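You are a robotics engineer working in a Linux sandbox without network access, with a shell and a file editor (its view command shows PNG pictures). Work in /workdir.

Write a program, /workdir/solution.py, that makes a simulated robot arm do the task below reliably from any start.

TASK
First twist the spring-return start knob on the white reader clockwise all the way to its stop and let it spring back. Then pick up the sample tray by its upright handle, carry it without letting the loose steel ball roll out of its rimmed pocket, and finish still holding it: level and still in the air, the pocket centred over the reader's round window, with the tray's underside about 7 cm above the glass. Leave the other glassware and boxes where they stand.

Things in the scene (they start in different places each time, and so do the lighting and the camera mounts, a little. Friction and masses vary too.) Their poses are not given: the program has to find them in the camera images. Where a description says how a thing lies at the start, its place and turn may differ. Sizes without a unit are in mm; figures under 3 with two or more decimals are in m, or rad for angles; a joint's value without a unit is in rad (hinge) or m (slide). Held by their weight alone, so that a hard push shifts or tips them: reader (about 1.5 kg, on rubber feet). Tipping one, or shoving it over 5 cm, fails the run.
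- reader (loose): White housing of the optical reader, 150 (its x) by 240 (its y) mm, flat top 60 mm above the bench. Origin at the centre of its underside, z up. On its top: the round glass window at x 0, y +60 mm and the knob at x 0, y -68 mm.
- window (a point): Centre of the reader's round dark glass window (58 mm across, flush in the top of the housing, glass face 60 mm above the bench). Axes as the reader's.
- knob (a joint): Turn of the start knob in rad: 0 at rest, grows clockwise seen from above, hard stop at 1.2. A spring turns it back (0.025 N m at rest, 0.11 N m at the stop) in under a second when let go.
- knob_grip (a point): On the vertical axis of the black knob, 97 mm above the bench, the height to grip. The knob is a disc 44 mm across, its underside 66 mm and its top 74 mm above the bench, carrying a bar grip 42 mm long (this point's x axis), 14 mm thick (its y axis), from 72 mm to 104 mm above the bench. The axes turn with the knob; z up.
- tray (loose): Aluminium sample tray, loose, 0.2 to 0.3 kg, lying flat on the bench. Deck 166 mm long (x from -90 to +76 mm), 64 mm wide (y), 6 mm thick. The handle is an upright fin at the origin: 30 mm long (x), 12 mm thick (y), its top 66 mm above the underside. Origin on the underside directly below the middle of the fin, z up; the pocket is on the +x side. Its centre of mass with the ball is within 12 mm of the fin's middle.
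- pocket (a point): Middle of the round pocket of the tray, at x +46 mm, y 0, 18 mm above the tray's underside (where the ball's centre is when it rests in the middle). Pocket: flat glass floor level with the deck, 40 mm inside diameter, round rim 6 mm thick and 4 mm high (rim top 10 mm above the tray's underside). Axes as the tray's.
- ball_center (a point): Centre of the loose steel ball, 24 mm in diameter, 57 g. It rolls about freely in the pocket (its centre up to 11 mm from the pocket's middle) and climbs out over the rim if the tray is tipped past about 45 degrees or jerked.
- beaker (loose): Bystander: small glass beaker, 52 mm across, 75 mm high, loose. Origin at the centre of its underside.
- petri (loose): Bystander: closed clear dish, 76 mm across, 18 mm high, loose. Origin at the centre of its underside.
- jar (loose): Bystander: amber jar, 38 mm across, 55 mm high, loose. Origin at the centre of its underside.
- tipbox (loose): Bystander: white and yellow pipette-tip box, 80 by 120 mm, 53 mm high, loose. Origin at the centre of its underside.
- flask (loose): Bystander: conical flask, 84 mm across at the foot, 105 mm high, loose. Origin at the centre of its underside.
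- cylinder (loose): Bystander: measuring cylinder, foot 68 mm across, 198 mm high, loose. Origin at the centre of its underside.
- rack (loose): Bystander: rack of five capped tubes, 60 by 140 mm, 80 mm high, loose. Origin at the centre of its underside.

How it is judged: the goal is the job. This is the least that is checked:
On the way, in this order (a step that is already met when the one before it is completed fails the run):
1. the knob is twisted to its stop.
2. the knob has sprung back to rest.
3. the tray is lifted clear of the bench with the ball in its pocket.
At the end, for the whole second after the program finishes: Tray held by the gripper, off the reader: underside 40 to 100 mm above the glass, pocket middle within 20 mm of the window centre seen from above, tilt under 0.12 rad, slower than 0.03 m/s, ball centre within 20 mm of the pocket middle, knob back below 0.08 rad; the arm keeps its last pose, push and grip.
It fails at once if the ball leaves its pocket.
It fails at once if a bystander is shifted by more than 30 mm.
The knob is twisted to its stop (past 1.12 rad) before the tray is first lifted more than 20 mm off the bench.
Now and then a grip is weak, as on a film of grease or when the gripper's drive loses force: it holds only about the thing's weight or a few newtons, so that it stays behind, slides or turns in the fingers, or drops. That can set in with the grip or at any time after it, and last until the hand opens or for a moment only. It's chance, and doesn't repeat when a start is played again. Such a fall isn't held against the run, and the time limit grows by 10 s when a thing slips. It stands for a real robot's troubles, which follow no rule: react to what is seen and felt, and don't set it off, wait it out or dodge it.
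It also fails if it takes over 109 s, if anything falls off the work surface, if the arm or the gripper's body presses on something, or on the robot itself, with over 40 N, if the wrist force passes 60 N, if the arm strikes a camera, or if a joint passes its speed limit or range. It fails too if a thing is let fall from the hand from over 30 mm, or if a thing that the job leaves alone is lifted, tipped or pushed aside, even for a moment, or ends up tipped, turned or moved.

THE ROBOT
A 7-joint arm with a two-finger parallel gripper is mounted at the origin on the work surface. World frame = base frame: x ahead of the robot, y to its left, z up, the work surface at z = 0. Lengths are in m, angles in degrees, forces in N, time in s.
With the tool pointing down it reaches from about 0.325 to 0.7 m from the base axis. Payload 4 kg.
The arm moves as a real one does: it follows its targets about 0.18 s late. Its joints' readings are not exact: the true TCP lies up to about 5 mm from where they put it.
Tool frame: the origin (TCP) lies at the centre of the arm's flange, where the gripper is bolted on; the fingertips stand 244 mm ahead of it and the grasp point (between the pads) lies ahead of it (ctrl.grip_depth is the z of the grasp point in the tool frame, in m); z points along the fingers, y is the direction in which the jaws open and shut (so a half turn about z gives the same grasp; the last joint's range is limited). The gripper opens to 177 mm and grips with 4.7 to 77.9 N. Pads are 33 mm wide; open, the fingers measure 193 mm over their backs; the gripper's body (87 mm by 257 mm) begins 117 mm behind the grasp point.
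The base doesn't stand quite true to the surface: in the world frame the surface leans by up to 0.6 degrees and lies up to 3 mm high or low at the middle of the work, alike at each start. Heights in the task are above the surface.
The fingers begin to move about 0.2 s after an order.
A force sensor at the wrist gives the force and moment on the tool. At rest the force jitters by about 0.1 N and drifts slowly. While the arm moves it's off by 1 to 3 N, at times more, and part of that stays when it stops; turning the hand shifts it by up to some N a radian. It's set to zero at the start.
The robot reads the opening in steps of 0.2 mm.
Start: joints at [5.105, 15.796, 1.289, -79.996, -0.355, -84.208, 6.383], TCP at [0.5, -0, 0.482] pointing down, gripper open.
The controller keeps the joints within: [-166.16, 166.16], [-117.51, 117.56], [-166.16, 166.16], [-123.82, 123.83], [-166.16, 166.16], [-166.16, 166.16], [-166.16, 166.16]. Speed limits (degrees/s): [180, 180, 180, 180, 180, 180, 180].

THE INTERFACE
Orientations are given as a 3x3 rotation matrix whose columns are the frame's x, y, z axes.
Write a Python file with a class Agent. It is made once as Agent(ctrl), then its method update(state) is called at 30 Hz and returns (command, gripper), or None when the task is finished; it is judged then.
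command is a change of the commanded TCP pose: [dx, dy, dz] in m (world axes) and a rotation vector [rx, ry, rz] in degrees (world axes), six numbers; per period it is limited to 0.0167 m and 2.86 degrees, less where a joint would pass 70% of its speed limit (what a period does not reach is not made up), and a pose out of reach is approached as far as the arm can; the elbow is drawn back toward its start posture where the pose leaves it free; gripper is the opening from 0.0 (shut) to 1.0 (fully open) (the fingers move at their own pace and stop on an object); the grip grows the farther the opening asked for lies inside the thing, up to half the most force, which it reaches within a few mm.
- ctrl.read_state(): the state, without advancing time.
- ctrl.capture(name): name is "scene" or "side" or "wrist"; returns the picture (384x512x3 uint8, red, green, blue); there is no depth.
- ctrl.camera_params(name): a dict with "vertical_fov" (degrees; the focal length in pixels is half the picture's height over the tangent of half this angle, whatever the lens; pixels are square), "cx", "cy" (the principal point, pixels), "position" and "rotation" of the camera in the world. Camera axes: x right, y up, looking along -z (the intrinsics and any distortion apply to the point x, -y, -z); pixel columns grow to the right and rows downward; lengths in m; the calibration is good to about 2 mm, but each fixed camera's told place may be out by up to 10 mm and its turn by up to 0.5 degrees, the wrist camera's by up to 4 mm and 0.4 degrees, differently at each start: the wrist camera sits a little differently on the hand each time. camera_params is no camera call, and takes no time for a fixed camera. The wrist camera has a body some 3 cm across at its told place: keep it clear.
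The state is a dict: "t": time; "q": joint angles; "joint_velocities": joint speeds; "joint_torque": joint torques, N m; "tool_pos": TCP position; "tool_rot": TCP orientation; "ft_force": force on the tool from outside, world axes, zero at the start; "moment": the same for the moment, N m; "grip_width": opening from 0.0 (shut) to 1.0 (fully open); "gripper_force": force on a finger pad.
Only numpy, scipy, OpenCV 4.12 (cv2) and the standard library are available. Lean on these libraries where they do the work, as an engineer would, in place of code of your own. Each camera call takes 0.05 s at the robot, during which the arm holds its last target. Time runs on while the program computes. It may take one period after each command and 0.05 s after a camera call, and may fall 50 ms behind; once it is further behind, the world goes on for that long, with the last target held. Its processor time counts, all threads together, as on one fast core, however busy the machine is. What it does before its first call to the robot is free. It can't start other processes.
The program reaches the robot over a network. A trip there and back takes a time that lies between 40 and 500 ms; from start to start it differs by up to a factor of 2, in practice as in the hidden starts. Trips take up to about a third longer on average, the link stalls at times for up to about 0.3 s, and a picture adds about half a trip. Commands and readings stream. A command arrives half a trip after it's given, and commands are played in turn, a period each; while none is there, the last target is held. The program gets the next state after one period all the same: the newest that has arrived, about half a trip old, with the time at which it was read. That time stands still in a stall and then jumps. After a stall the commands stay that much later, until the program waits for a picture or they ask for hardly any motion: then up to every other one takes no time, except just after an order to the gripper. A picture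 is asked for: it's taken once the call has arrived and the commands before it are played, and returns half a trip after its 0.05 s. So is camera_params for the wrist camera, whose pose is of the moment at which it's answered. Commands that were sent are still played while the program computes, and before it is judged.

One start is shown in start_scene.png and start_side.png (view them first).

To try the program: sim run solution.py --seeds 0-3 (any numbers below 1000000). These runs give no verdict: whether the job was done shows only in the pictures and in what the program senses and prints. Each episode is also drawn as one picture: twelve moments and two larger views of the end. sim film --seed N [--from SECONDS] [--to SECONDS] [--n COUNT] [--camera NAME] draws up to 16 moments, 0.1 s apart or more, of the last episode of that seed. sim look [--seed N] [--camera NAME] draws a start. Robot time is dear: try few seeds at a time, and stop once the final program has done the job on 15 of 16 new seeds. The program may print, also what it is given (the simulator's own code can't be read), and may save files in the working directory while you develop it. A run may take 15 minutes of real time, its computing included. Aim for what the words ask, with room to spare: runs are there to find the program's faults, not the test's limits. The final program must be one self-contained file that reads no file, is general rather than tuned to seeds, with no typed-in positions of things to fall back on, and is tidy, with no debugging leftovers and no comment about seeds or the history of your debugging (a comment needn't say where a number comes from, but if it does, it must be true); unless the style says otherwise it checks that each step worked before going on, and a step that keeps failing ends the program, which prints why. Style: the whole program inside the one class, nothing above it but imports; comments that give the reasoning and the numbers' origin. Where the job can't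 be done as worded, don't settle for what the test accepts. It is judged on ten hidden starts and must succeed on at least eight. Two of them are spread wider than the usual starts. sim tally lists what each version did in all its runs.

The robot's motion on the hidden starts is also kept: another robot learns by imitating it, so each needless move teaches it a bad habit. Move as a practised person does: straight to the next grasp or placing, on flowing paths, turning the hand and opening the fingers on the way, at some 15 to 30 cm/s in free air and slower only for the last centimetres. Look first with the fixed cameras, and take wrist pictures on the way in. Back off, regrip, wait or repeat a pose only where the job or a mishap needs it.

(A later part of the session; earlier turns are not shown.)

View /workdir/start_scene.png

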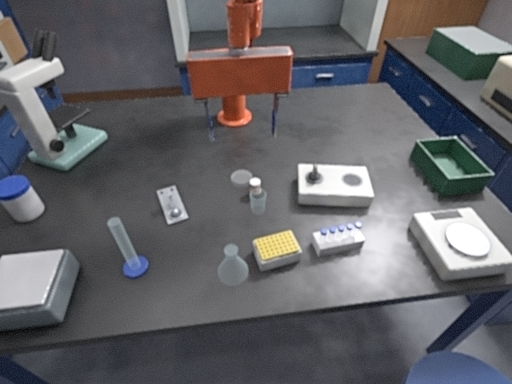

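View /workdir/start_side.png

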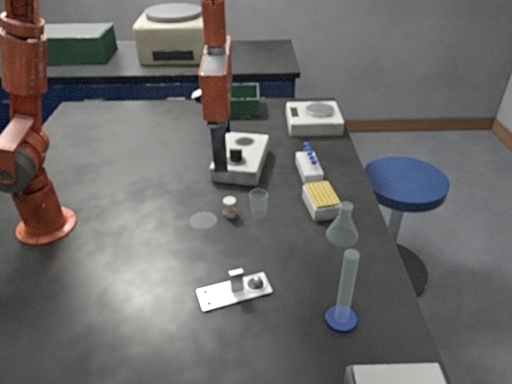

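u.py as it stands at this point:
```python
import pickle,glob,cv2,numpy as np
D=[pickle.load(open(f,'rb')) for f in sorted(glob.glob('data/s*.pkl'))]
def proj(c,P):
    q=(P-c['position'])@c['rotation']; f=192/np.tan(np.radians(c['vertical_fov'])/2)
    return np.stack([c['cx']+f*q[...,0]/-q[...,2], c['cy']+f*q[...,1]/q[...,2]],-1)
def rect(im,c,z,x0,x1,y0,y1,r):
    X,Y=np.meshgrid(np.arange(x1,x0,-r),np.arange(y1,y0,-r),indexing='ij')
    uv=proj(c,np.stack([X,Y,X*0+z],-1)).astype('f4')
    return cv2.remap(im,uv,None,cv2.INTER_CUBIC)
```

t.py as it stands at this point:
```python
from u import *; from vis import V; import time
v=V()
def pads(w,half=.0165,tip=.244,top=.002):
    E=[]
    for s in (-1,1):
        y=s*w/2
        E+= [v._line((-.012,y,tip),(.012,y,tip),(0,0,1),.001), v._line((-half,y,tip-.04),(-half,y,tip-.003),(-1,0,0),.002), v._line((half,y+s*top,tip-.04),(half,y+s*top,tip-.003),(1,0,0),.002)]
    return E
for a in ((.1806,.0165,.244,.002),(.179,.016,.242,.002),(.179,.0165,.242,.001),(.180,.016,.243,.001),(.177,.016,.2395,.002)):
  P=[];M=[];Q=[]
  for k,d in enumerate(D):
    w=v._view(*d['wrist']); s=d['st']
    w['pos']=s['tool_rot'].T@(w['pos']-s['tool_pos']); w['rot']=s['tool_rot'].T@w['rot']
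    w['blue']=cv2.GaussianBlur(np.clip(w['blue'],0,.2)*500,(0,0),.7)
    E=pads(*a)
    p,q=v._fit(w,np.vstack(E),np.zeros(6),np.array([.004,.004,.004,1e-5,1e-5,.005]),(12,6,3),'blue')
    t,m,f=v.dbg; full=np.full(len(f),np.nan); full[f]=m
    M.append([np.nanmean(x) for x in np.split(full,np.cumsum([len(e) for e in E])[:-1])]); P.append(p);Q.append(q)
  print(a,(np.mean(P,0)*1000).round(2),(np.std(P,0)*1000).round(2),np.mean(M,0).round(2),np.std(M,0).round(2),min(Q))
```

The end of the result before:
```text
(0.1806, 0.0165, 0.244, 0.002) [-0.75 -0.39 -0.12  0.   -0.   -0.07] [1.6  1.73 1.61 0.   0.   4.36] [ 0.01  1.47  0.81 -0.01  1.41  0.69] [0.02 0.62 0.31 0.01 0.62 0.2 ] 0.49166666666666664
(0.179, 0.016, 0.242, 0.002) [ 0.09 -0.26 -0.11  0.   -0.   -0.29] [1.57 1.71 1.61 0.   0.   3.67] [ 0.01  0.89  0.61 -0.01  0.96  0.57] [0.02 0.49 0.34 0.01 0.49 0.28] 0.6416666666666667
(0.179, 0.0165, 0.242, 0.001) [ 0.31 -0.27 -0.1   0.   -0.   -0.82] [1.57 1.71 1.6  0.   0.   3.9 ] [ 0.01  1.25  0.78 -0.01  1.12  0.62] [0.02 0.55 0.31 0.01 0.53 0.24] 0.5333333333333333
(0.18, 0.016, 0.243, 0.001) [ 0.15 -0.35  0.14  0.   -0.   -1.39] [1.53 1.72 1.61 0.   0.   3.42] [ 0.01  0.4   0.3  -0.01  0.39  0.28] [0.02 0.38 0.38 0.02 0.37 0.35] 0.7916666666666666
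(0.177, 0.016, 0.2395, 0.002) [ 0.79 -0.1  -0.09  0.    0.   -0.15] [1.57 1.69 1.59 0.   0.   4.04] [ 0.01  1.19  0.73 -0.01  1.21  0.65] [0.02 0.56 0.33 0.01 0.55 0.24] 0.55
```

```bash
cd /workdir; cat > solution.py <<'E'
import cv2
import numpy as np
from scipy.optimize import least_squares
from scipy.signal.windows import hann
from scipy.spatial.transform import Rotation


class Agent:
    """Twists the reader's knob, then holds the sample tray over the reader's window.

    The fixed cameras place things to about a centimetre; one wrist picture on the way
    in to each grasp places them to about a millimetre. The job is a generator that
    yields one command per period.

    A pose is [x, y, z, roll, pitch, yaw] in m and rad. The hand's frame has its origin
    midway between the fingertips, x along the tool's x and z up the fingers, so that
    roll = pitch = 0 points straight down.
    """

    class Failed(Exception):
        """A step went wrong for good; the message says why."""

    PERIOD = 1 / 30
    TRIES = 4

    # The robot, from its description.
    FINGER_LENGTH = 0.244
    FULL_OPENING = 0.177
    HAND_TO_TOOL = np.diag([1.0, -1.0, -1.0])
    REACH = (0.335, 0.69)            # a centimetre inside the stated 0.325 to 0.7
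    WRIST_RANGE = np.radians(150)    # leaves 16 degrees to the last joint's limit

    # The things, from the task's description.
    GLASS_HEIGHT = 0.060
    WINDOW = (0.0, 0.060, GLASS_HEIGHT)
    KNOB_AXIS = (0.0, -0.068, 0.0)
    BAR_TOP = 0.104
    BAR_THICKNESS = 0.014
    KNOB_STOP = 1.2
    POCKET = (0.046, 0.0, 0.0)
    DECK_MIDDLE = (-0.007, 0.0, 0.0)
    FIN_TOP = 0.066
    HOLD_HEIGHT = 0.070
    CYLINDER_HEIGHT = 0.198

    # Boxes (low corner, high corner) that must miss the measuring cylinder, the only
    # bystander tall enough to meet the gripper's body or the carried tray.
    BODY_BOX = ((-0.044, -0.129, 0.128), (0.044, 0.129, 0.25))
    FINGER_BOX = ((-0.018, -0.045, 0.0), (0.018, 0.045, 0.128))
    TRAY_BOX = ((-0.090, -0.032, 0.0), (0.076, 0.032, 0.010))

    # Speeds in m/s. The ball needs about 0.3 m/s against its rim to hop it (4 mm step,
    # 12 mm radius), so even a dead stop from the carrying speed leaves it in.
    FREE_SPEED = 0.27
    CARRY_SPEED = 0.19
    NEAR_SPEED = 0.10
    TURN_SPEED = 1.2                 # rad/s, 80% of what a command may ask for

    def __init__(self, ctrl):
        self.ctrl = ctrl
        self.state = None
        self.target = None           # the hand pose commanded so far
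        self.opening = self.FULL_OPENING
        self.mount = None            # the wrist camera's parameters in the hand's frame
        self.cylinder = None
        self.job = self._job()

        # Edge models. The rings round the window (36 mm) and the knob (32 mm), the knob's
        # white pointer and the tray's two holes were measured in wrist pictures.
        self.reader_rings = np.vstack([self._ring(self.WINDOW, 0.036, 48),
                                       self._ring((0, -0.068, self.GLASS_HEIGHT), 0.032, 48)])
        self.reader_outline = np.vstack([
            self.reader_rings, self._box(-0.074, 0.074, -0.119, 0.119, self.GLASS_HEIGHT, 0.006)])
        self.pointer = self._box(-0.018, -0.002, -0.0012, 0.0012, self.BAR_TOP, 0.0005)
        self.deck_outline = self._box(-0.083, 0.083, -0.032, 0.032, 0.005, 0.004)
        self.tray_marks = np.vstack([self._ring((0.046, 0, 0.008), 0.020, 32),
                                     self._ring((-0.0735, 0.018, 0.006), 0.0048, 12),
                                     self._ring((-0.0735, -0.018, 0.006), 0.0048, 12)])
        self.tray_edges = np.vstack([
            self.tray_marks, self._box(-0.090, 0.076, -0.032, 0.032, 0.006, 0.004)])

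    def update(self, state):
        self.state = state
        try:
            return next(self.job, None)
        except self.Failed as reason:
            print(f"Giving up: {reason}.")
            return None

    # ------------------------------------------------------------------ the job

    def _job(self):
        self.target = self._hand()
        views = self._fixed_views()
        self._calibrate_wrist()
        self.cylinder = self._find_cylinder(views)
        reader = self._find_reader(views)
        deck = self._find_deck(views, reader)

        reader = yield from self._work_knob(reader)
        for _ in range(self.TRIES):
            held = yield from self._grip_tray(deck)
            if held is not None and (yield from self._present_tray(held, reader)):
                print("Done: the tray is held level over the window.")
                return
            deck = yield from self._find_deck_again(reader)
        raise self.Failed("the tray could not be held")

    def _work_knob(self, reader):
        """Twist the knob to its stop and see it spring back. Returns the reader's refined pose."""
        yaw = self._nearest_yaw(reader[5], self._place(reader, self.KNOB_AXIS), self.KNOB_STOP)
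        self.opening = 0.064         # the bar sweeps a 44 mm circle as it springs back
        yield from self._go_over(self._over_knob(reader, self.BAR_TOP + 0.045, yaw))
        reader = self._see_reader((yield from self._wrist_view()), reader)
        yaw += self._wrap(reader[5] - yaw, np.pi)

        for _ in range(self.TRIES):
            # Fingertips at 85 mm put the grasp point at the stated 97 mm.
            grip = self._over_knob(reader, 0.085, yaw)
            yield from self._move_in(grip)
            twisted = yield from self._twist(grip)
            self.opening = 0.064
            yield from self._wait_until(lambda: self._width() > 0.050, 2.0)
            reader = yield from self._see_knob_at_rest(reader)
            if twisted:
                return reader
            print("The knob did not reach its stop; gripping it again.")
        raise self.Failed("the knob could not be twisted to its stop")

    def _over_knob(self, reader, height, yaw):
        return np.r_[self._place(reader, self.KNOB_AXIS) + (0, 0, height), 0, 0, yaw]

    def _twist(self, grip):
        """Grip the bar and turn it clockwise; True if the hard stop was felt."""
        if not (yield from self._close_on(self.BAR_THICKNESS, self.BAR_THICKNESS - 0.002)):
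            return False
        snug = self._width()
        end = grip - (0, 0, 0, 0, 0, self.KNOB_STOP + 0.03)
        yield from self._follow(self._path([(end, self.NEAR_SPEED)], turn_speed=0.9))
        yield from self._settle()
        lag = (self._width() - snug) / 0.033
        return grip[5] - self._hand()[5] - lag > self.KNOB_STOP - 0.05

    def _see_knob_at_rest(self, reader):
        """Check on the knob's pointer, between the open fingers, that it has sprung back."""
        for _ in range(self.TRIES):
            view = yield from self._wrist_view()
            skirt, _ = self._fit(view, self.reader_rings, reader,
                                 (0.004, 0.004, 0.001, 0, 0, 0.01), (8, 4, 2))
            axis = self._place(skirt, self.KNOB_AXIS)
            turns = reader[5] - np.arange(-0.1, self.KNOB_STOP + 0.1, 0.025)
            pointer, score = self._search([view], self.pointer, self._grid(axis, 0.026, 0.0005),
                                          axis[2], turns, lambda xy: self._dist(xy, axis) < 0.004)
            if score > 0.3 and reader[5] - pointer[5] < 0.07:
                return reader
        raise self.Failed("the knob was not seen to spring back")

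    def _grip_tray(self, deck):
        """Take the tray by its fin. Returns its pose in the hand, or None if the grip is bad."""
        across = self._must_grip_across(deck)
        yaw = self._nearest_yaw(deck[5] + across * np.pi / 2, deck)
        thickness = 0.030 if across else 0.012
        # Stop with the fingertips above the knob and the flask, the tallest things passed over.
        hover = np.r_[deck[:2], max(0.130, deck[2] + self.FIN_TOP + 0.04), 0, 0, yaw]
        self.opening = 0.060
        yield from self._go_over(hover)
        tray = self._see_tray((yield from self._wrist_view()), deck)

        # Pads on the fin's broad faces reach far down beside the pocket. Across the fin's
        # ends, one finger stands over the ball and has to stay above its top (30 mm).
        yaw += self._wrap(tray[5] - yaw, np.pi / 2)
        grip = np.r_[self._place(tray, (0, 0, 0.037 if across else 0.025)), 0, 0, yaw]
        self.opening = thickness + 0.026
        yield from self._move_in(grip)
        if not (yield from self._close_on(thickness, 0.0)):
            return None
        # Closing centres the fin between the pads and squares it to them.
        held = self._compose(self._invert(grip), tray)
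        held[1] = 0.0
        return held

    def _must_grip_across(self, deck):
        """The gripper's long body lies across the tray in the usual grip, and may hit the
        cylinder; then it is better turned along the tray, pads on the fin's ends."""
        usual, across = (self._clearance([deck + (0, 0, 0.025, 0, 0, turn)], self.BODY_BOX)
                         for turn in (0, np.pi / 2))
        if max(usual, across) < 0.005:
            raise self.Failed("the measuring cylinder leaves no room to grip the tray")
        return bool(usual < 0.020 and across > usual)

    def _present_tray(self, held, reader):
        """Carry the tray over the window; True once it is seen to be held well there."""
        snug = self._width()

        def lost():
            return self._width() < snug - 0.004

        window = self._place(reader, self.WINDOW)
        if not (yield from self._follow(self._plan_carry(held, window), lost)):
            print("The tray slipped out of the fingers.")
            return False
        view = yield from self._wrist_view()
        if lost():
            print("The tray slipped out of the fingers.")
            return False
        seen = self._see_held_tray(view, held)
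        if self._dist(seen, held) < 0.005 and abs(seen[2] - held[2]) < 0.008 and max(abs(seen[3:5])) < 0.05:
            return True
        print("The tray has shifted in the fingers; setting it down to grip it again.")
        yield from self._set_down(seen, window)
        return False

    def _plan_carry(self, held, window):
        """The lift and carry that misses the cylinder and ends in reach, with the least turning."""
        start = self._compose(self.target, held)
        in_hand = self._invert(held)
        height = window[2] + self.HOLD_HEIGHT
        for cruise in (height, self.CYLINDER_HEIGHT + 0.035):
            for turn in sorted(np.radians(np.arange(-180, 181, 15)), key=abs):
                end = np.r_[window[:2], height, 0, 0, start[5] + turn]
                end[:3] = self._place(end, np.negative(self.POCKET))
                # Straight up until the underside clears the flask (105 mm), then across.
                trays = [np.r_[start[:2], cruise - 0.005, 0, 0, start[5]],
                         np.r_[end[:2], cruise, end[3:]], end]
                hands = [self._compose(tray, in_hand) for tray in trays]
                if not self._reachable(hands[-1]):
                    continue
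                path = self._path([(hand, self.CARRY_SPEED) for hand in hands], ramp=0.7, turn_speed=0.8)
                swept = [self._compose(hand, held) for hand in path[::3]]
                # A tray that starts close to the cylinder just must not come any closer.
                needed = min(0.025, self._clearance(swept[:1], self.TRAY_BOX) - 0.002)
                if self._clearance(swept, self.TRAY_BOX) > needed:
                    return path
        raise self.Failed("there is no clear way to carry the tray to the window")

    def _set_down(self, held, window):
        """Level the tray and stand it on the reader, fin over the window: its centre of mass
        is then well inside the top, and neither end reaches the knob."""
        level = np.r_[window, 0, 0, self._compose(self.target, held)[5]]
        above, down = (self._compose(level + (0, 0, z, 0, 0, 0), self._invert(held)) for z in (0.03, 0.001))
        yield from self._follow(self._path([(above, self.NEAR_SPEED), (down, 0.04)], turn_speed=0.5))
        yield from self._settle()

    def _find_deck_again(self, reader):
        """After a bad grip or a slip: let go, rise clear and look for the tray."""
        self.opening = max(self._width() + 0.026, 0.050)
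        yield from self._wait_until(lambda: self._width() > self.opening - 0.010, 2.0)
        up = np.r_[self.target[:2], max(self.target[2], 0.17), 0, 0, self.target[5]]
        yield from self._follow(self._path([(up, self.FREE_SPEED)]))
        wrist = yield from self._wrist_view()
        return self._find_deck([wrist] + self._fixed_views(), reader, on_reader=True)

    # ------------------------------------------------------------------ motion

    def _hand(self):
        """The hand's measured pose."""
        rot = np.asarray(self.state["tool_rot"]) @ self.HAND_TO_TOOL
        pose = self._pose(self.state["tool_pos"] - rot[:, 2] * self.FINGER_LENGTH, rot)
        if self.target is not None:
            pose[5] = self.target[5] + self._wrap(pose[5] - self.target[5])
        return pose

    def _width(self):
        return self.state["grip_width"] * self.FULL_OPENING

    def _command(self, pose):
        """The command that takes the commanded hand pose on to `pose`."""
        flange = (0, 0, self.FINGER_LENGTH)
        shift = self._place(pose, flange) - self._place(self.target, flange)
        turn = Rotation.from_matrix(self._rot(pose) @ self._rot(self.target).T)
        self.target = pose
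        return np.r_[shift, turn.as_rotvec(degrees=True)], self.opening / self.FULL_OPENING

    def _path(self, legs, ramp=0.5, turn_speed=TURN_SPEED):
        """Poses, one per period, through (pose, speed) legs. Smoothing the straight legs
        over `ramp` seconds rounds the corners and eases the start and the stop."""
        poses = [self.target]
        for pose, speed in legs:
            change = pose - poses[-1]
            time = max(np.linalg.norm(change[:3]) / speed, np.linalg.norm(change[3:]) / turn_speed)
            poses.extend(np.linspace(poses[-1], pose, int(np.ceil(time / self.PERIOD)) + 1)[1:])
        window = hann(round(ramp / self.PERIOD) + 2)[1:-1]
        padded = np.pad(poses, ((len(window) - 2, len(window) - 1), (0, 0)), mode="edge")
        return np.stack([np.convolve(axis, window / window.sum(), "valid") for axis in padded.T], 1)

    def _follow(self, path, alarm=None):
        """Play a path. If `alarm` goes off, brake along it and return False."""
        for i, pose in enumerate(path):
            if alarm is not None and alarm():
                step = pose - path[max(i - 1, 0)]
                for share in np.linspace(1, 0, 8):
                    yield self._command(self.target + share * step)
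                return False
            yield self._command(pose)
        return True

    def _wait_until(self, condition, seconds):
        for _ in range(round(seconds / self.PERIOD)):
            if condition():
                return True
            yield self._command(self.target)
        return condition()

    def _settle(self):
        """Wait until the readings, which come late, show the arm at its target."""
        def arrived():
            error = self._hand() - self.target
            return np.linalg.norm(error[:3]) < 0.002 and np.linalg.norm(error[3:]) < 0.01
        yield from self._wait_until(arrived, 1.5)

    def _go_over(self, hover):
        """Travel to a pose above a thing: up out of the last grasp, then straight across,
        or over the top of the cylinder if that is in the way."""
        for cruise in (hover[2], self.CYLINDER_HEIGHT + 0.035):
            legs = [hover]
            if cruise > hover[2]:
                legs.insert(0, np.r_[hover[:2], cruise, hover[3:]])
            if cruise > self.target[2]:
                legs.insert(0, np.r_[self.target[:2], cruise, self.target[3:]])
            path = self._path([(leg, self.FREE_SPEED) for leg in legs])
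            if self._clearance(path, self.FINGER_BOX) > 0.015:
                break
        yield from self._follow(path)

    def _move_in(self, grip):
        """Come down round a grip, lined up with it before the fingertips pass its top."""
        lined_up = np.r_[grip[:2], min(self.target[2], grip[2] + 0.05), grip[3:]]
        rest = self.state["ft_force"][2]
        path = self._path([(lined_up, 0.18), (grip, self.NEAR_SPEED)], ramp=0.4)
        if not (yield from self._follow(path, lambda: self.state["ft_force"][2] - rest > 15)):
            yield from self._follow(self._path([(lined_up, self.NEAR_SPEED)]))
            raise self.Failed("the fingers met something on the way down")

    def _close_on(self, thickness, opening):
        """Close the fingers; True if they come to bear on something `thickness` thick."""
        self.opening = opening

        def gripped():
            return abs(self._width() - thickness) < 0.0025 and self.state["gripper_force"] > 5
        if not (yield from self._wait_until(gripped, 2.5)):
            return False
        yield from self._wait_until(lambda: False, 0.1)
        return gripped()

    def _wrist_turn(self, yaw, position):
        """About the last joint's angle for a hand yaw at a position, from its present angle."""
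        hand = self._hand()
        swing = np.arctan2(position[1], position[0]) - np.arctan2(hand[1], hand[0])
        return np.radians(self.state["q"][6]) + swing - (yaw - hand[5])

    def _nearest_yaw(self, yaw, position, twist=0.0):
        """Of the hand yaws a half turn apart, the nearest that leaves the wrist room to twist."""
        nearest = self.target[5] + self._wrap(yaw - self.target[5], np.pi)
        options = [y for y in nearest + np.pi * np.array([0, -1, 1])
                   if -self.WRIST_RANGE < self._wrist_turn(y, position) < self.WRIST_RANGE - twist]
        return min(options, key=lambda y: abs(y - self.target[5]))

    def _reachable(self, hand):
        return (self.REACH[0] < np.hypot(*hand[:2]) < self.REACH[1]
                and abs(self._wrist_turn(hand[5], hand)) < self.WRIST_RANGE)

    def _clearance(self, poses, box):
        """The least gap between the cylinder's tube and a box moved through level poses."""
        if self.cylinder is None:
            return np.inf
        poses = np.asarray(poses)
        low, high = np.array(box)
        local = Rotation.from_euler("z", -poses[:, 5:]).apply(np.r_[self.cylinder, 0] - poses[:, :3])
        beside = np.linalg.norm((local - np.clip(local, low, high))[:, :2], axis=1) - 0.016
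        above = poses[:, 2] + low[2] - self.CYLINDER_HEIGHT
        return np.maximum(beside, above).min()

    # ------------------------------------------------------------------ finding things

    def _find_reader(self, views):
        reader, score = self._search(views, self.reader_outline, self._bench(), 0.0,
                                     np.radians(np.arange(-90, 90, 10)), self._in_workspace)
        if score < 0.35:
            raise self.Failed("the reader was not found")

        # The outline is much the same both ways round, but only the knob has a black bar.
        def bar_brightness(pose):
            bar = self._place(pose, [self.KNOB_AXIS]) + (0, 0, 0.090)
            return sum(self._sample(cv2.erode(view["grey"], np.ones((5, 5))), self._project(view, bar)[None])[0, 0]
                       for view in views)
        reader = min(reader, reader + (0, 0, 0, 0, 0, np.pi), key=bar_brightness)
        return self._search_near(views, self.reader_outline, reader, 0.02, 0.003)[0]

    def _find_deck(self, views, reader, on_reader=False):
        """The middle of the tray's deck, either way round."""
        bench = self._bench()
        # The rack has nearly the deck's outline. Its blue caps, 80 mm up, give it away.
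        caps = np.min([self._from_above(view, "blue", bench, 0.075) for view in views[-2:]], 0) > 0.12
        no_rack = cv2.distanceTransform(np.uint8(~caps), cv2.DIST_L2, 3) * self._cell(bench) > 0.05
        local = np.abs((bench - reader[:2]) @ self._rot(reader)[:2, :2])
        over_reader = np.all(local < (0.090, 0.135), axis=2)
        places = [(0.0, ~over_reader)] + on_reader * [(self.GLASS_HEIGHT, over_reader)]
        deck, score = max((self._search(views, self.deck_outline, bench, z, np.radians(np.arange(-90, 90, 10)),
                                        lambda xy: self._in_workspace(xy) & no_rack & free)
                           for z, free in places), key=lambda match: match[1])
        if score < 0.25:
            raise self.Failed("the tray was not found lying flat")
        return self._search_near(views, self.deck_outline, deck, 0.02, 0.003)[0]

    def _find_cylinder(self, views):
        """The centre of the cylinder's blue foot, where both cameras see a 68 mm disc."""
        bench = self._bench()
        blue = np.min([self._from_above(view, "blue", bench, 0.005) > 0.12 for view in views], 0)
        size = round(0.068 / self._cell(bench)) | 1
        disc = np.float32(cv2.getStructuringElement(cv2.MORPH_ELLIPSE, (size, size)))
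        filled = cv2.filter2D(np.float32(blue), -1, disc / disc.sum())
        if filled.max() < 0.4:
            return None
        return bench[filled > 0.9 * filled.max()].mean(0)

    def _see_reader(self, view, rough):
        start, _ = self._search_near([view], self.reader_rings, rough, 0.03, 0.002)
        reader, share = self._fit(view, self.reader_rings, start, (0.01, 0.01, 0.008, 0, 0, 0.05), (6, 4, 2))
        if share < 0.5:
            raise self.Failed("the wrist camera does not see the reader where it was found")
        return reader

    def _see_tray(self, view, deck):
        deck, _ = self._search_near([view], self.deck_outline, deck, 0.035, 0.002)
        fits = []
        for turn in (0, np.pi):      # the pocket and the holes tell the ends apart
            start = deck + (0, 0, 0, 0, 0, turn)
            start[:3] = self._place(start, np.negative(self.DECK_MIDDLE))
            fits.append(self._fit(view, self.tray_edges, start, (0.01, 0.01, 0.008, 0, 0, 0.05), (6, 4, 2)))
        tray, share = max(fits, key=lambda fit: fit[1])
        if share < 0.55:
            raise self.Failed("the wrist camera does not see the tray lying flat where it was found")
        return tray

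    def _see_held_tray(self, view, held):
        """The tray's pose in the hand."""
        hand = self._hand()
        tray, share = self._fit(view, self.tray_edges, self._compose(hand, held),
                                (0.005, 0.005, 0.01, 0.1, 0.1, 0.03), (6, 4, 2), signed=False)
        return self._compose(self._invert(hand), tray)

    def _bench(self):
        """The part of the bench that is searched: the arm's reach and a reader's length round it."""
        return self._grid((0.53, 0.0), (0.37, 0.56), 0.005)

    def _in_workspace(self, xy):
        return np.abs(np.linalg.norm(xy, axis=-1) - np.mean(self.REACH)) < 0.25

    # ------------------------------------------------------------------ cameras

    def _fixed_views(self):
        return [self._view(self.ctrl.capture(name), self.ctrl.camera_params(name)) for name in ("scene", "side")]

    def _calibrate_wrist(self):
        """Find how the wrist camera sits on the hand. Its told place is up to 4 mm out, but
        the blue pads of the open fingers show it where the hand really is."""
        params = self.ctrl.camera_params("wrist")
        view = self._view(self.ctrl.capture("wrist"), self._moved(params, self._invert(self._hand())))
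        view["grey"] = cv2.GaussianBlur(np.clip(view["blue"], 0, 0.2) * 500, (0, 0), 0.7)
        # The pads' blue outline, as measured in wrist pictures averaged over many mounts.
        pads = np.vstack([edge for y in (-0.090, 0.090) for edge in (
            self._line((-0.012, y, 0.001), (0.012, y, 0.001), (0, 0, -1), 0.001),
            self._line((-0.0158, y, 0.004), (-0.0158, y, 0.041), (-1, 0, 0), 0.002),
            self._line((0.0158, y * 1.011, 0.004), (0.0158, y * 1.011, 0.041), (1, 0, 0), 0.002))])
        error, share = self._fit(view, pads, np.zeros(6), (0.004, 0.004, 0.004, 0, 0, 0.005), (12, 6, 3))
        self.mount = self._moved(params, self._invert(self._hand()))
        if share > 0.4:
            self.mount = self._moved(self.mount, self._invert(error))

    def _moved(self, params, pose):
        """Camera parameters carried along by a pose."""
        return {**params, "position": self._place(pose, params["position"]),
                "rotation": self._rot(pose) @ params["rotation"]}

    def _wrist_view(self):
        """A wrist picture, with the fingers and the gripper's body masked out."""
        yield from self._wait_until(lambda: False, 0.2)      # the arm runs 0.18 s behind
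        picture = self.ctrl.capture("wrist")
        self.state = self.ctrl.read_state()
        hand = self._hand()
        view = self._view(picture, self._moved(self.mount, hand))
        for side in (-1, 1):
            corners = [(x, side * (self._width() / 2 + y), z)
                       for x in (-0.018, 0.018) for y in (-0.001, 0.011) for z in (-0.001, 0.128)]
            outline = cv2.convexHull(np.int32(self._project(view, self._place(hand, corners))))
            cv2.fillConvexPoly(view["clear"], outline, 0)
        view["clear"][view["blue"] < -0.2] = 0               # the body is orange
        return view

    @staticmethod
    def _view(picture, params):
        rgb = np.float32(picture)
        return {"grey": cv2.GaussianBlur(rgb.mean(2), (0, 0), 0.7),
                "blue": (rgb[..., 2] - rgb[..., 0]) / (rgb[..., 2] + rgb[..., 0] + 20),
                "clear": np.ones(picture.shape[:2], np.float32),
                "position": np.asarray(params["position"]), "rotation": np.asarray(params["rotation"]),
                "focal": picture.shape[0] / 2 / np.tan(np.radians(params["vertical_fov"]) / 2),
                "centre": np.array([params["cx"], params["cy"]])}

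    @staticmethod
    def _project(view, points):
        local = (points - view["position"]) @ view["rotation"]
        return view["centre"] + view["focal"] * local[..., :2] * (-1, 1) / local[..., 2:]

    @staticmethod
    def _sample(image, pixels):
        return cv2.remap(image, np.float32(pixels), None, cv2.INTER_LINEAR)

    def _from_above(self, view, channel, grid, height):
        """A picture redrawn on a grid in the level plane at `height`."""
        points = np.dstack([grid, np.full(grid.shape[:2], height)])
        return self._sample(view[channel], self._project(view, points))

    @staticmethod
    def _grid(centre, half_size, cell):
        axes = [c + np.arange(-h, h + cell / 2, cell) for c, h in zip(centre, np.broadcast_to(half_size, 2))]
        return np.stack(np.meshgrid(*axes, indexing="ij"), -1)

    @staticmethod
    def _cell(grid):
        return grid[1, 0, 0] - grid[0, 0, 0]

    # ------------------------------------------------------------------ edge models
    # A model has one row per edge point: position, direction along the edge, direction
    # to its darker side.

    @staticmethod
    def _line(start, end, dark, step):
        along = np.subtract(end, start)
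        length = np.linalg.norm(along)
        points = np.linspace(start, end, int(length / step) + 2)[1:-1]
        return np.hstack([points, np.tile(np.r_[along / length, dark], (len(points), 1))])

    def _box(self, x0, x1, y0, y1, z, step):
        """A bright level rectangle."""
        return np.vstack([self._line((x0, y0, z), (x1, y0, z), (0, -1, 0), step),
                          self._line((x0, y1, z), (x1, y1, z), (0, 1, 0), step),
                          self._line((x0, y0, z), (x0, y1, z), (-1, 0, 0), step),
                          self._line((x1, y0, z), (x1, y1, z), (1, 0, 0), step)])

    @staticmethod
    def _ring(centre, radius, count):
        """A dark level disc."""
        angles = np.arange(count) * 2 * np.pi / count
        outward = np.stack([np.cos(angles), np.sin(angles), np.zeros(count)], 1)
        return np.hstack([centre + radius * outward, np.cross((0, 0, 1), outward), -outward])

    def _search(self, views, edges, grid, height, yaws, allowed):
        """Slide and turn a flat model over the views from above. Returns the best pose and
        its score: near 1 if every view has an edge, dark side right, at every model point."""
        cell = self._cell(grid)
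        plane = height + np.median(edges[:, 2])
        fields = []
        for view in views:
            # Gradients of the logarithm, saturated, count alike in glare and in shade.
            top = cv2.GaussianBlur(np.log(self._from_above(view, "grey", grid, plane) + 20), (0, 0), 0.8)
            field = -np.stack(np.gradient(top))
            field /= np.hypot(*field) + 0.04
            fields.append(field * cv2.erode(self._from_above(view, "clear", grid, plane), np.ones((5, 5))))
        # Cameras that disagree by a cell or two still add up once their scores are widened.
        slack = np.ones((3, 3) if len(views) > 1 else (1, 1))
        half = int(np.hypot(*edges[:, :2].T).max() / cell) + 1
        scores = []
        for yaw in yaws:
            turn = Rotation.from_euler("z", yaw).as_matrix()[:2, :2]
            cells = np.rint(edges[:, :2] @ turn.T / cell).astype(int) + half
            kernel = np.zeros((2 * half + 1, 2 * half + 1, 2), np.float32)
            np.add.at(kernel, tuple(cells.T), edges[:, 6:8] @ turn.T / len(edges))
            scores.append(np.mean([cv2.dilate(sum(cv2.filter2D(field[i], -1, kernel[..., i], borderType=cv2.BORDER_CONSTANT)
                                                  for i in (0, 1)), slack) for field in fields], 0))
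        scores = np.array(scores) * allowed(grid)
        best, row, column = np.unravel_index(scores.argmax(), scores.shape)
        return np.r_[grid[row, column], height, 0, 0, yaws[best]], scores.max()

    def _search_near(self, views, edges, pose, radius, cell):
        grid = self._grid(pose, np.hypot(*edges[:, :2].T).max() + radius, cell)
        return self._search(views, edges, grid, pose[2], pose[5] + np.radians(np.arange(-9, 10, 3)),
                            lambda xy: self._dist(xy, pose) < radius)

    def _fit(self, view, edges, start, spread, reaches, signed=True):
        """Pull a model onto the picture's edges, looking `reaches` pixels to either side in
        turn. `spread` is how far each pose value may be expected to differ from `start`.
        Returns the pose and the share of the visible model points that lie on an edge."""
        change = np.zeros(6)
        for reach in reaches:
            pixels, ahead, dark = (self._project(view, self._place(start + change * spread, edges[:, :3] + step))
                                   for step in (0, 1e-3 * edges[:, 3:6], 1e-3 * edges[:, 6:]))
            normals = (ahead - pixels)[:, ::-1] * (1, -1)
            normals *= (np.sign(np.sum(normals * (dark - pixels), 1)) / np.linalg.norm(normals, axis=1))[:, None]
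            offsets = np.arange(-reach - 1, reach + 1.1, 0.25)
            probes = pixels[:, None] + offsets[:, None] * normals[:, None]
            profiles = self._sample(view["grey"], probes)
            fall = (profiles[:, :-8] - profiles[:, 8:]) / 2          # grey levels per pixel
            fall = fall if signed else np.abs(fall)
            offsets = offsets[4:-4]
            best = np.argmax(fall * np.exp(-0.5 * (offsets / reach) ** 2), 1)
            visible = self._sample(view["clear"], probes).min(1) > 0.99
            found = visible & (fall[np.arange(len(best)), best] > 3)
            if found.sum() < 12:
                return start, 0.0
            targets = (pixels + offsets[best, None] * normals)[found]

            def misfit(change):
                moved = self._project(view, self._place(start + change * spread, edges[found, :3]))
                return np.sum((moved - targets) * normals[found], 1)
            change = least_squares(lambda c: np.r_[misfit(c), c], change, loss="soft_l1",
                                   f_scale=reach / 5, max_nfev=8).x
        return start + change * spread, np.sum(np.abs(misfit(change)) < 0.8) / visible.sum()

    # ------------------------------------------------------------------ poses

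    @staticmethod
    def _rot(pose):
        return Rotation.from_euler("xyz", pose[3:]).as_matrix()

    @staticmethod
    def _pose(position, rot):
        return np.r_[position, Rotation.from_matrix(rot).as_euler("xyz")]

    def _place(self, pose, points):
        return pose[:3] + np.asarray(points) @ self._rot(pose).T

    def _compose(self, outer, inner):
        """`inner`, given in the frame `outer`. Yaws add up without wrapping, as the wrist's do."""
        pose = self._pose(self._place(outer, inner[:3]), self._rot(outer) @ self._rot(inner))
        pose[5] = outer[5] + inner[5] + self._wrap(pose[5] - outer[5] - inner[5])
        return pose

    def _invert(self, pose):
        inverse = self._pose(-pose[:3] @ self._rot(pose), self._rot(pose).T)
        inverse[5] = self._wrap(inverse[5] + pose[5]) - pose[5]
        return inverse

    @staticmethod
    def _wrap(angle, period=2 * np.pi):
        return (angle + period / 2) % period - period / 2

    @staticmethod
    def _dist(points, point):
        """Distance seen from above."""
        return np.linalg.norm(points[..., :2] - point[:2], axis=-1)
E
cat > devtail.py <<'E'

import pickle, os
np.set_printoptions(precision=4, suppress=True, linewidth=200)
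Base = Agent
class Spy:
    def __init__(s, c, a): s.c=c; s.a=a; s.grip_depth=c.grip_depth
    def capture(s, n):
        p=s.c.capture(n); s.a.pics.append((n,p,s.c.read_state(),s.c.camera_params(n) if n!='wrist' else s.a.mount)); return p
    def camera_params(s,n): return s.c.camera_params(n)
    def read_state(s): return s.c.read_state()
class Agent(Base):
    def __init__(s, c):
        s.pics=[]; s.log=[]; s.calls=[]; s.key=None
        Base.__init__(s, Spy(c,s))
        for n in ('_find_reader','_find_deck','_find_cylinder','_see_reader','_see_tray','_see_held_tray','_must_grip_across','_fit','_search'):
            def w(f,n):
                def g(*a,**k):
                    r=f(*a,**k); s.calls.append((n,s.state['t'],r,[x for x in a if isinstance(x,np.ndarray) and x.shape==(6,)]))
                    if VERB or n not in('_fit','_search'): print('%.2f'%s.state['t'],n,r, a[1] if n=='_see_held_tray' else '')
                    return r
                return g
            setattr(s,n,w(getattr(s,n),n))
    def update(s, st):
        try: r=Base.update(s,st)
        except Exception:
            import traceback; print(traceback.format_exc()); r=None
        g=s.job; names=[]
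        while g is not None and hasattr(g,'gi_code'): names.append(g.gi_code.co_name); g=g.gi_yieldfrom
        s.log.append((st,s.target.copy(),s.opening,names))
        if r is None:
            if ENDPICS:
                for n in ('scene','side'): s.ctrl.capture(n)
            k=0
            while True:
                try: f=open('data/r%03d.pkl'%k,'xb'); break
                except FileExistsError: k+=1
            pickle.dump(dict(pics=s.pics,log=s.log,calls=s.calls,mount=s.mount,cyl=s.cylinder),f); f.close(); print('saved',k,'t',st['t'])
        return r
E
cat > mk.sh <<'E'
(cat solution.py; echo "VERB=${1:-0}; ENDPICS=1"; cat devtail.py) > dev.py
E
cat > off.py <<'E'
from u import *; from solution import Agent; import time
cv2.setNumThreads(1); np.set_printoptions(precision=3,suppress=True)
for k,d in enumerate(D):
    class C:
        capture=lambda s,n:d[n][0]
        camera_params=lambda s,n:d[n][1]
    a=Agent(C()); a.state=d['st']; t=time.time(); a.target=a._hand(); v=a._fixed_views(); a._calibrate_wrist(); a.cylinder=a._find_cylinder(v)
    r=a._find_reader(v); dk=a._find_deck(v,r)
    print(k,a.mount['position'],a.cylinder,r[[0,1,5]],dk[[0,1,5]],a._must_grip_across(dk),'%.3f'%a._clearance([dk+(0,0,.025,0,0,0)],a.BODY_BOX),'%.2f'%(time.time()-t))
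E
python3 off.py
```

```text
0 [ 0.074 -0.014  0.224] [ 0.749 -0.265] [ 0.472 -0.133 -0.349] [ 0.443  0.33  -0.873] False 0.593 0.44
1 [ 0.073 -0.018  0.224] [ 0.762 -0.331] [0.587 0.122 0.297] [ 0.445 -0.115  1.169] False 0.233 0.42
2 [ 0.074 -0.014  0.226] [ 0.703 -0.307] [ 0.507 -0.118 -0.297] [0.443 0.128 0.698] False 0.357 0.43
3 [ 0.071 -0.015  0.228] [ 0.753 -0.273] [ 0.53  -0.253 -0.297] [ 0.583  0.088 -1.1  ] False 0.339 0.45
4 [ 0.072 -0.016  0.225] None [0.542 0.147 0.052] [ 0.47  -0.227  0.524] False inf 0.42
5 [ 0.068 -0.014  0.227] [ 0.751 -0.333] [ 0.454  0.304 -0.122] [ 0.63  -0.225 -0.75 ] False 0.102 0.43
6 [ 0.071 -0.014  0.222] [ 0.746 -0.316] [ 0.417 -0.171 -0.105] [ 0.508  0.292 -0.401] False 0.517 0.44
7 [ 0.072 -0.016  0.225] [ 0.703 -0.314] [ 0.527  0.142 -0.227] [ 0.528 -0.102 -0.401] False 0.184 0.43
8 [ 0.073 -0.015  0.225] None [ 0.524 -0.178  0.227] [ 0.555  0.14  -0.524] False inf 0.44
9 [ 0.071 -0.013  0.224] [ 0.707 -0.287] [0.607 0.292 0.175] [ 0.573 -0.275  1.396] True -0.011 0.43
10 [ 0.073 -0.018  0.227] [ 0.724 -0.265] [ 0.537 -0.328 -0.227] [0.535 0.17  1.501] False 0.372 0.43
11 [ 0.074 -0.013  0.227] [ 0.721 -0.322] [ 0.392 -0.326 -0.349] [0.6  0.24 0.75] False 0.427 0.44
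12 [ 0.071 -0.015  0.224] [ 0.688 -0.282] [ 0.611  0.135 -0.227] [ 0.552 -0.177  0.   ] False 0.075 0.44
13 [ 0.071 -0.012  0.223] [ 0.72  -0.335] [ 0.455  0.2   -0.175] [ 0.653 -0.082 -1.1  ] False 0.196 0.44
14 [ 0.074 -0.014  0.225] [ 0.727 -0.317] [0.622 0.197 0.279] [ 0.59  -0.175  0.297] False 0.049 0.59
15 [ 0.072 -0.018  0.223] [ 0.749 -0.292] [ 0.637 -0.178 -0.297] [ 0.513  0.29  -1.396] False 0.555 0.66
```

```bash
cd /workdir; cat > t.py <<'E'
from u import *; from solution import Agent
a=Agent(None); b=a._bench(); o=[]
for k in (4,8,11,3,9,6):
    vs=[a._view(*D[k][n]) for n in ('scene','side')]
    m=[a._from_above(v,'blue',b,.005) for v in vs]
    i=np.unravel_index(cv2.blur(m[0]+m[1],(9,9))[80:,30:90].argmax(),m[0][80:,30:90].shape)
    print(k,[x[80:,30:90][i].round(2) for x in m])
    o.append(np.vstack([np.clip(x*500+60,0,255) for x in m+[np.minimum(*m)]]))
cv2.imwrite('pics/t.png',cv2.resize(np.hstack(o).astype('u1'),None,fx=1.4,fy=1.4))
E
python3 t.py
```

View /workdir/pics/t.png

```text
4 [np.float32(0.3), np.float32(0.07)]
8 [np.float32(0.11), np.float32(0.22)]
11 [np.float32(0.22), np.float32(0.31)]
3 [np.float32(0.24), np.float32(0.25)]
9 [np.float32(0.27), np.float32(0.19)]
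6 [np.float32(0.26), np.float32(0.26)]
```

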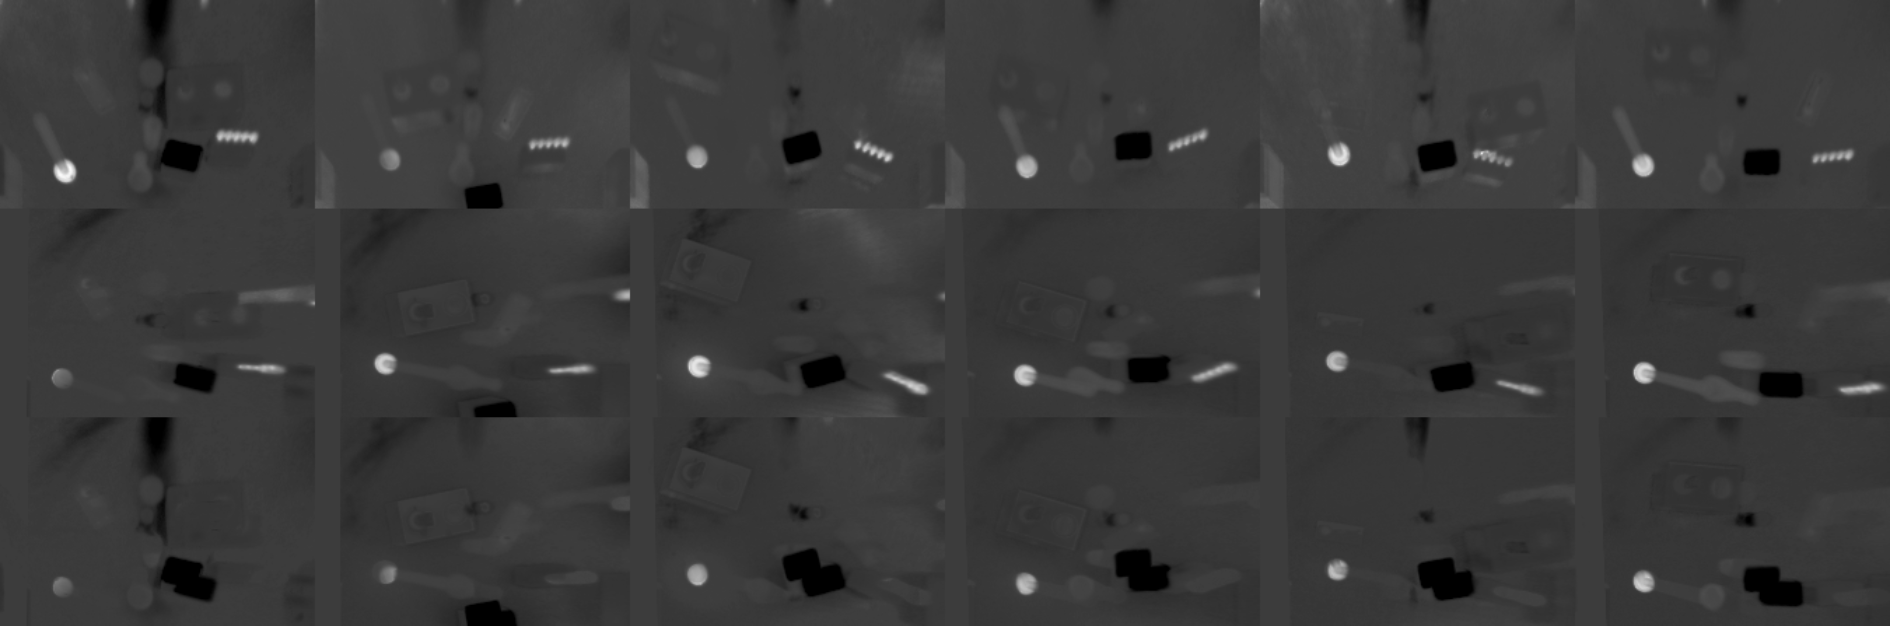

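```bash
cd /workdir; python3 - <<'E'
s=open('solution.py').read()
s=s.replace('''        blue = np.min([self._from_above(view, "blue", bench, 0.005) > 0.12 for view in views], 0)
''','''        blue = self._blue_at(views, bench, 0.005)
''').replace('''filled = cv2.filter2D(np.float32(blue), -1, disc / disc.sum())
        if filled.max() < 0.4:''','''filled = cv2.filter2D(blue, -1, disc / disc.sum())
        if filled.max() < 0.06:''').replace('''np.min([self._from_above(view, "blue", bench, 0.075) for view in views[-2:]], 0) > 0.12''','''self._blue_at(views[-2:], bench, 0.075) > 0.10''')
s=s.replace('''    def _see_reader(''','''    def _blue_at(self, views, grid, height):
        """Blueness that two cameras agree on at a height, even if glare pales it for one."""
        first, second = (np.maximum(self._from_above(view, "blue", grid, height), 0) for view in views)
        return np.sqrt(first * second)

    def _see_reader(''')
open('solution.py','w').write(s)
E
python3 off.py | cut -c1-70; python3 - <<'E'
from u import *; from solution import Agent
a=Agent(None); b=a._bench()
print([(int((a._blue_at([a._view(*d[n]) for n in ('scene','side')],b,.075)[:,120:]>.1).sum()),int((a._blue_at([a._view(*d[n]) for n in ('scene','side')],b,.075)[:,:120]>.1).sum())) for d in D])
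E
sh mk.sh 1; sim run dev.py --seeds 0-1
```

```text
0 [ 0.074 -0.014  0.224] [ 0.75  -0.264] [ 0.472 -0.133 -0.349] [ 0.44
1 [ 0.073 -0.018  0.224] [ 0.762 -0.331] [0.587 0.122 0.297] [ 0.445 -
2 [ 0.074 -0.014  0.226] [ 0.703 -0.302] [ 0.507 -0.118 -0.297] [0.443
3 [ 0.071 -0.015  0.228] [ 0.753 -0.273] [ 0.53  -0.253 -0.297] [ 0.58
4 [ 0.072 -0.016  0.225] [ 0.764 -0.337] [0.542 0.147 0.052] [ 0.47  -
5 [ 0.068 -0.014  0.227] [ 0.752 -0.333] [ 0.454  0.304 -0.122] [ 0.63
6 [ 0.071 -0.014  0.222] [ 0.746 -0.317] [ 0.417 -0.171 -0.105] [ 0.50
7 [ 0.072 -0.016  0.225] [ 0.705 -0.312] [ 0.527  0.142 -0.227] [ 0.52
8 [ 0.073 -0.015  0.225] [ 0.717 -0.304] [ 0.524 -0.178  0.227] [ 0.55
9 [ 0.071 -0.013  0.224] [ 0.706 -0.284] [0.607 0.292 0.175] [ 0.573 -
10 [ 0.073 -0.018  0.227] [ 0.723 -0.266] [ 0.537 -0.328 -0.227] [0.53
11 [ 0.074 -0.013  0.227] [ 0.723 -0.32 ] [ 0.392 -0.326 -0.349] [0.6 
12 [ 0.071 -0.015  0.224] [ 0.686 -0.282] [ 0.611  0.135 -0.227] [ 0.5
13 [ 0.071 -0.012  0.223] [ 0.722 -0.333] [ 0.455  0.2   -0.175] [ 0.6
14 [ 0.074 -0.014  0.225] [ 0.728 -0.317] [0.622 0.197 0.279] [ 0.59  
15 [ 0.072 -0.018  0.223] [ 0.749 -0.292] [ 0.637 -0.178 -0.297] [ 0.5
[(82, 0), (97, 0), (43, 0), (103, 0), (111, 0), (106, 0), (86, 0), (136, 0), (86, 0), (92, 0), (65, 0), (115, 0), (123, 0), (112, 0), (112, 0), (147, 0)]
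seed 0: ran (31.01 s, 0.99 s of it while the program computed)
  peaks (forces smoothed over 0.04 s; joint_speed as a share of its limit): {'wrist_N': 47.36, 'joint_speed': 0.29}
  printed:
    0.00 _fit (array([-0.0012, -0.0005,  0.0011,  0.    ,  0.    ,  0.0049]), np.float64(0.9416666666666667)) 
    0.00 _find_cylinder [ 0.7496 -0.2642] 
    0.00 _search (array([ 0.47  , -0.135 ,  0.    ,  0.    ,  0.    , -0.3491]), np.float32(0.75657165)) 
    0.00 _search (array([ 0.4719, -0.1331,  0.    ,  0.    ,  0.    , -0.3491]), np.float32(0.6625177)) 
    0.00 _find_reader [ 0.4719 -0.1331  0.      0.      0.     -0.3491] 
    0.00 _search (array([ 0.44  ,  0.33  ,  0.    ,  0.    ,  0.    , -0.8727]), np.float32(0.5471039)) 
    0.00 _search (array([ 0.4433,  0.3303,  0.    ,  0.    ,  0.    , -0.8727]), np.float32(0.5053102)) 
    0.00 _find_deck [ 0.4433  0.3303  0.      0.      0.     -0.8727] 
    3.62 _search (array([ 0.4779, -0.1251,  0.    ,  0.    ,  0.    , -0.3491]), np.float32(0.7048753)) 
    3.62 _fit (array([ 0.4779, -0.1269,  0.0043,  0.    ,  0.    , -0.34  ]), np.float64(0.9166666666666666)) 
    3.62 _see_reader [ 0.4779 -0.1269  0.0043  0.      0.     -0.34  ] 
    10.24 _fit (array([ 0.4772, -0.1279,  0.0041,  0.    ,  0.    , -0.3402]), np.float64(0.8604651162790697)) 
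    10.24 _search (array([ 0.4535, -0.1935,  0.0041,  0.    ,  0.    , -0.365 ]), np.float32(0.8158441)) 
    10.24 _must_grip_across False 
    13.54 _search (array([ 0.4507,  0.3257,  0.    ,  0.    ,  0.    , -0.925 ]), np.float32(0.8560951)) 
    13.54 _fit (array([ 0.4556,  0.3202,  0.0019,  0.    ,  0.    , -0.9125]), np.float64(0.7235294117647059)) 
    13.54 _fit (array([0.4466, 0.3317, 0.0025, 0.    , 0.    , 2.2309]), np.float64(0.888235294117647)) 
    13.54 _see_tray [0.4466 0.3317 0.0025 0.     0.     2.2309] 
    19.95 _fit (array([ 0.5235, -0.1078,  0.1417,  0.27  ,  0.0372,  2.2207]), np.float64(0.8476190476190476)) 
    19.95 _see_held_tray [-0.002  -0.0009 -0.0179  0.2676  0.0379  3.1347] [-0.      0.     -0.025   0.      0.      3.1416]
    The tray has shifted in the fingers; setting it down to grip it again.
    25.50 _search (array([ 0.36  , -0.18  ,  0.    ,  0.    ,  0.    ,  0.8727]), np.float32(0.25179654)) 
    25.50 _search (array([ 0.425 , -0.15  ,  0.06  ,  0.    ,  0.    ,  1.2217]), np.float32(0.48054847)) 
    25.50 _search (array([ 0.4223, -0.1527,  0.06  ,  0.    ,  0.    ,  1.2217]), np.float32(0.42986298)) 
    25.50 _find_deck [ 0.4223 -0.1527  0.06    0.      0.      1.2217] 
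    25.50 _must_grip_across False 
    28.83 _search (array([ 0.4277, -0.1473,  0.06  ,  0.    ,  0.    ,  1.2217]), np.float32(0.4860444)) 
    28.83 _fit (array([ 0.4275, -0.1406,  0.0649,  0.    ,  0.    ,  1.2281]), np.float64(0.38650306748466257)) 
    28.83 _fit (array([ 0.4229, -0.1537,  0.0662,  0.    ,  0.    ,  4.3671]), np.float64(0.39263803680981596)) 
    Giving up: the wrist camera does not see the tray lying flat where it was found.
    saved 0 t 28.2667
seed 1: ran (30.16 s, 1.07 s of it while the program computed)
  peaks (forces smoothed over 0.04 s; joint_speed as a share of its limit): {'wrist_N': 43.24, 'joint_speed': 0.42}
  printed:
    0.00 _fit (array([-0.0008,  0.0031,  0.0007,  0.    ,  0.    ,  0.0033]), np.float64(0.9666666666666667)) 
    0.00 _find_cylinder [ 0.7621 -0.3306] 
    0.00 _search (array([0.585 , 0.12  , 0.    , 0.    , 0.    , 0.3491]), np.float32(0.72226274)) 
    0.00 _search (array([0.5869, 0.1219, 0.    , 0.    , 0.    , 0.2967]), np.float32(0.6480603)) 
    0.00 _find_reader [0.5869 0.1219 0.     0.     0.     0.2967] 
    0.00 _search (array([ 0.445 , -0.115 ,  0.    ,  0.    ,  0.    ,  1.2217]), np.float32(0.73249066)) 
    0.00 _search (array([ 0.4453, -0.1147,  0.    ,  0.    ,  0.    ,  1.1694]), np.float32(0.69169897)) 
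    0.00 _find_deck [ 0.4453 -0.1147  0.      0.      0.      1.1694] 
    4.00 _search (array([0.5769, 0.1319, 0.    , 0.    , 0.    , 0.2967]), np.float32(0.6267768)) 
    4.00 _fit (array([0.5775, 0.1314, 0.0056, 0.    , 0.    , 0.3153]), np.float64(0.9148936170212766)) 
    4.00 _see_reader [0.5775 0.1314 0.0056 0.     0.     0.3153] 
    10.22 _fit (array([0.5774, 0.131 , 0.0058, 0.    , 0.    , 0.3152]), np.float64(0.9047619047619048)) 
    10.22 _search (array([0.5985, 0.0643, 0.0058, 0.    , 0.    , 0.2903]), np.float32(0.79323936)) 
    10.22 _must_grip_across False 
    12.62 _search (array([ 0.4367, -0.1053,  0.    ,  0.    ,  0.    ,  1.1694]), np.float32(0.6930429)) 
    12.62 _fit (array([ 0.44  , -0.0984, -0.0011,  0.    ,  0.    ,  1.1546]), np.float64(0.8918918918918919)) 
    12.62 _fit (array([ 0.4343, -0.1114, -0.0012,  0.    ,  0.    ,  4.2941]), np.float64(0.678082191780822)) 
    12.62 _see_tray [ 0.44   -0.0984 -0.0011  0.      0.      1.1546] 
    18.23 _fit (array([ 0.5385,  0.146 ,  0.148 ,  0.2506, -0.0219,  1.1439]), np.float64(0.7524752475247525)) 
    18.23 _see_held_tray [-0.0013 -0.0015 -0.0129  0.2475 -0.0212  3.1361] [ 0.      0.     -0.025   0.      0.      3.1416]
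    The tray has shifted in the fingers; setting it down to grip it again.
    24.06 _search (array([ 0.645 , -0.04  ,  0.    ,  0.    ,  0.    ,  0.1745]), np.float32(0.25077742)) 
    24.06 _search (array([ 0.645 ,  0.085 ,  0.06  ,  0.    ,  0.    , -1.2217]), np.float32(0.3979994)) 
    24.06 _search (array([ 0.6423,  0.0823,  0.06  ,  0.    ,  0.    , -1.2217]), np.float32(0.31111035)) 
    24.06 _find_deck [ 0.6423  0.0823  0.06    0.      0.     -1.2217] 
    24.06 _must_grip_across False 
    27.63 _search (array([ 0.6277,  0.1077,  0.06  ,  0.    ,  0.    , -1.2741]), np.float32(0.42804807)) 
    27.63 _fit (array([ 0.6286,  0.1004,  0.07  ,  0.    ,  0.    , -1.256 ]), np.float64(0.4178082191780822)) 
    27.63 _fit (array([0.6258, 0.1153, 0.0553, 0.    , 0.    , 1.8842]), np.float64(0.37583892617449666)) 
    Giving up: the wrist camera does not see the tray lying flat where it was found.
    saved 1 t 26.9917
seed 0 drawn, picture: /workdir/pics/film_18_0.png
seed 1 drawn, picture: /workdir/pics/film_18_1.png
2 run
```

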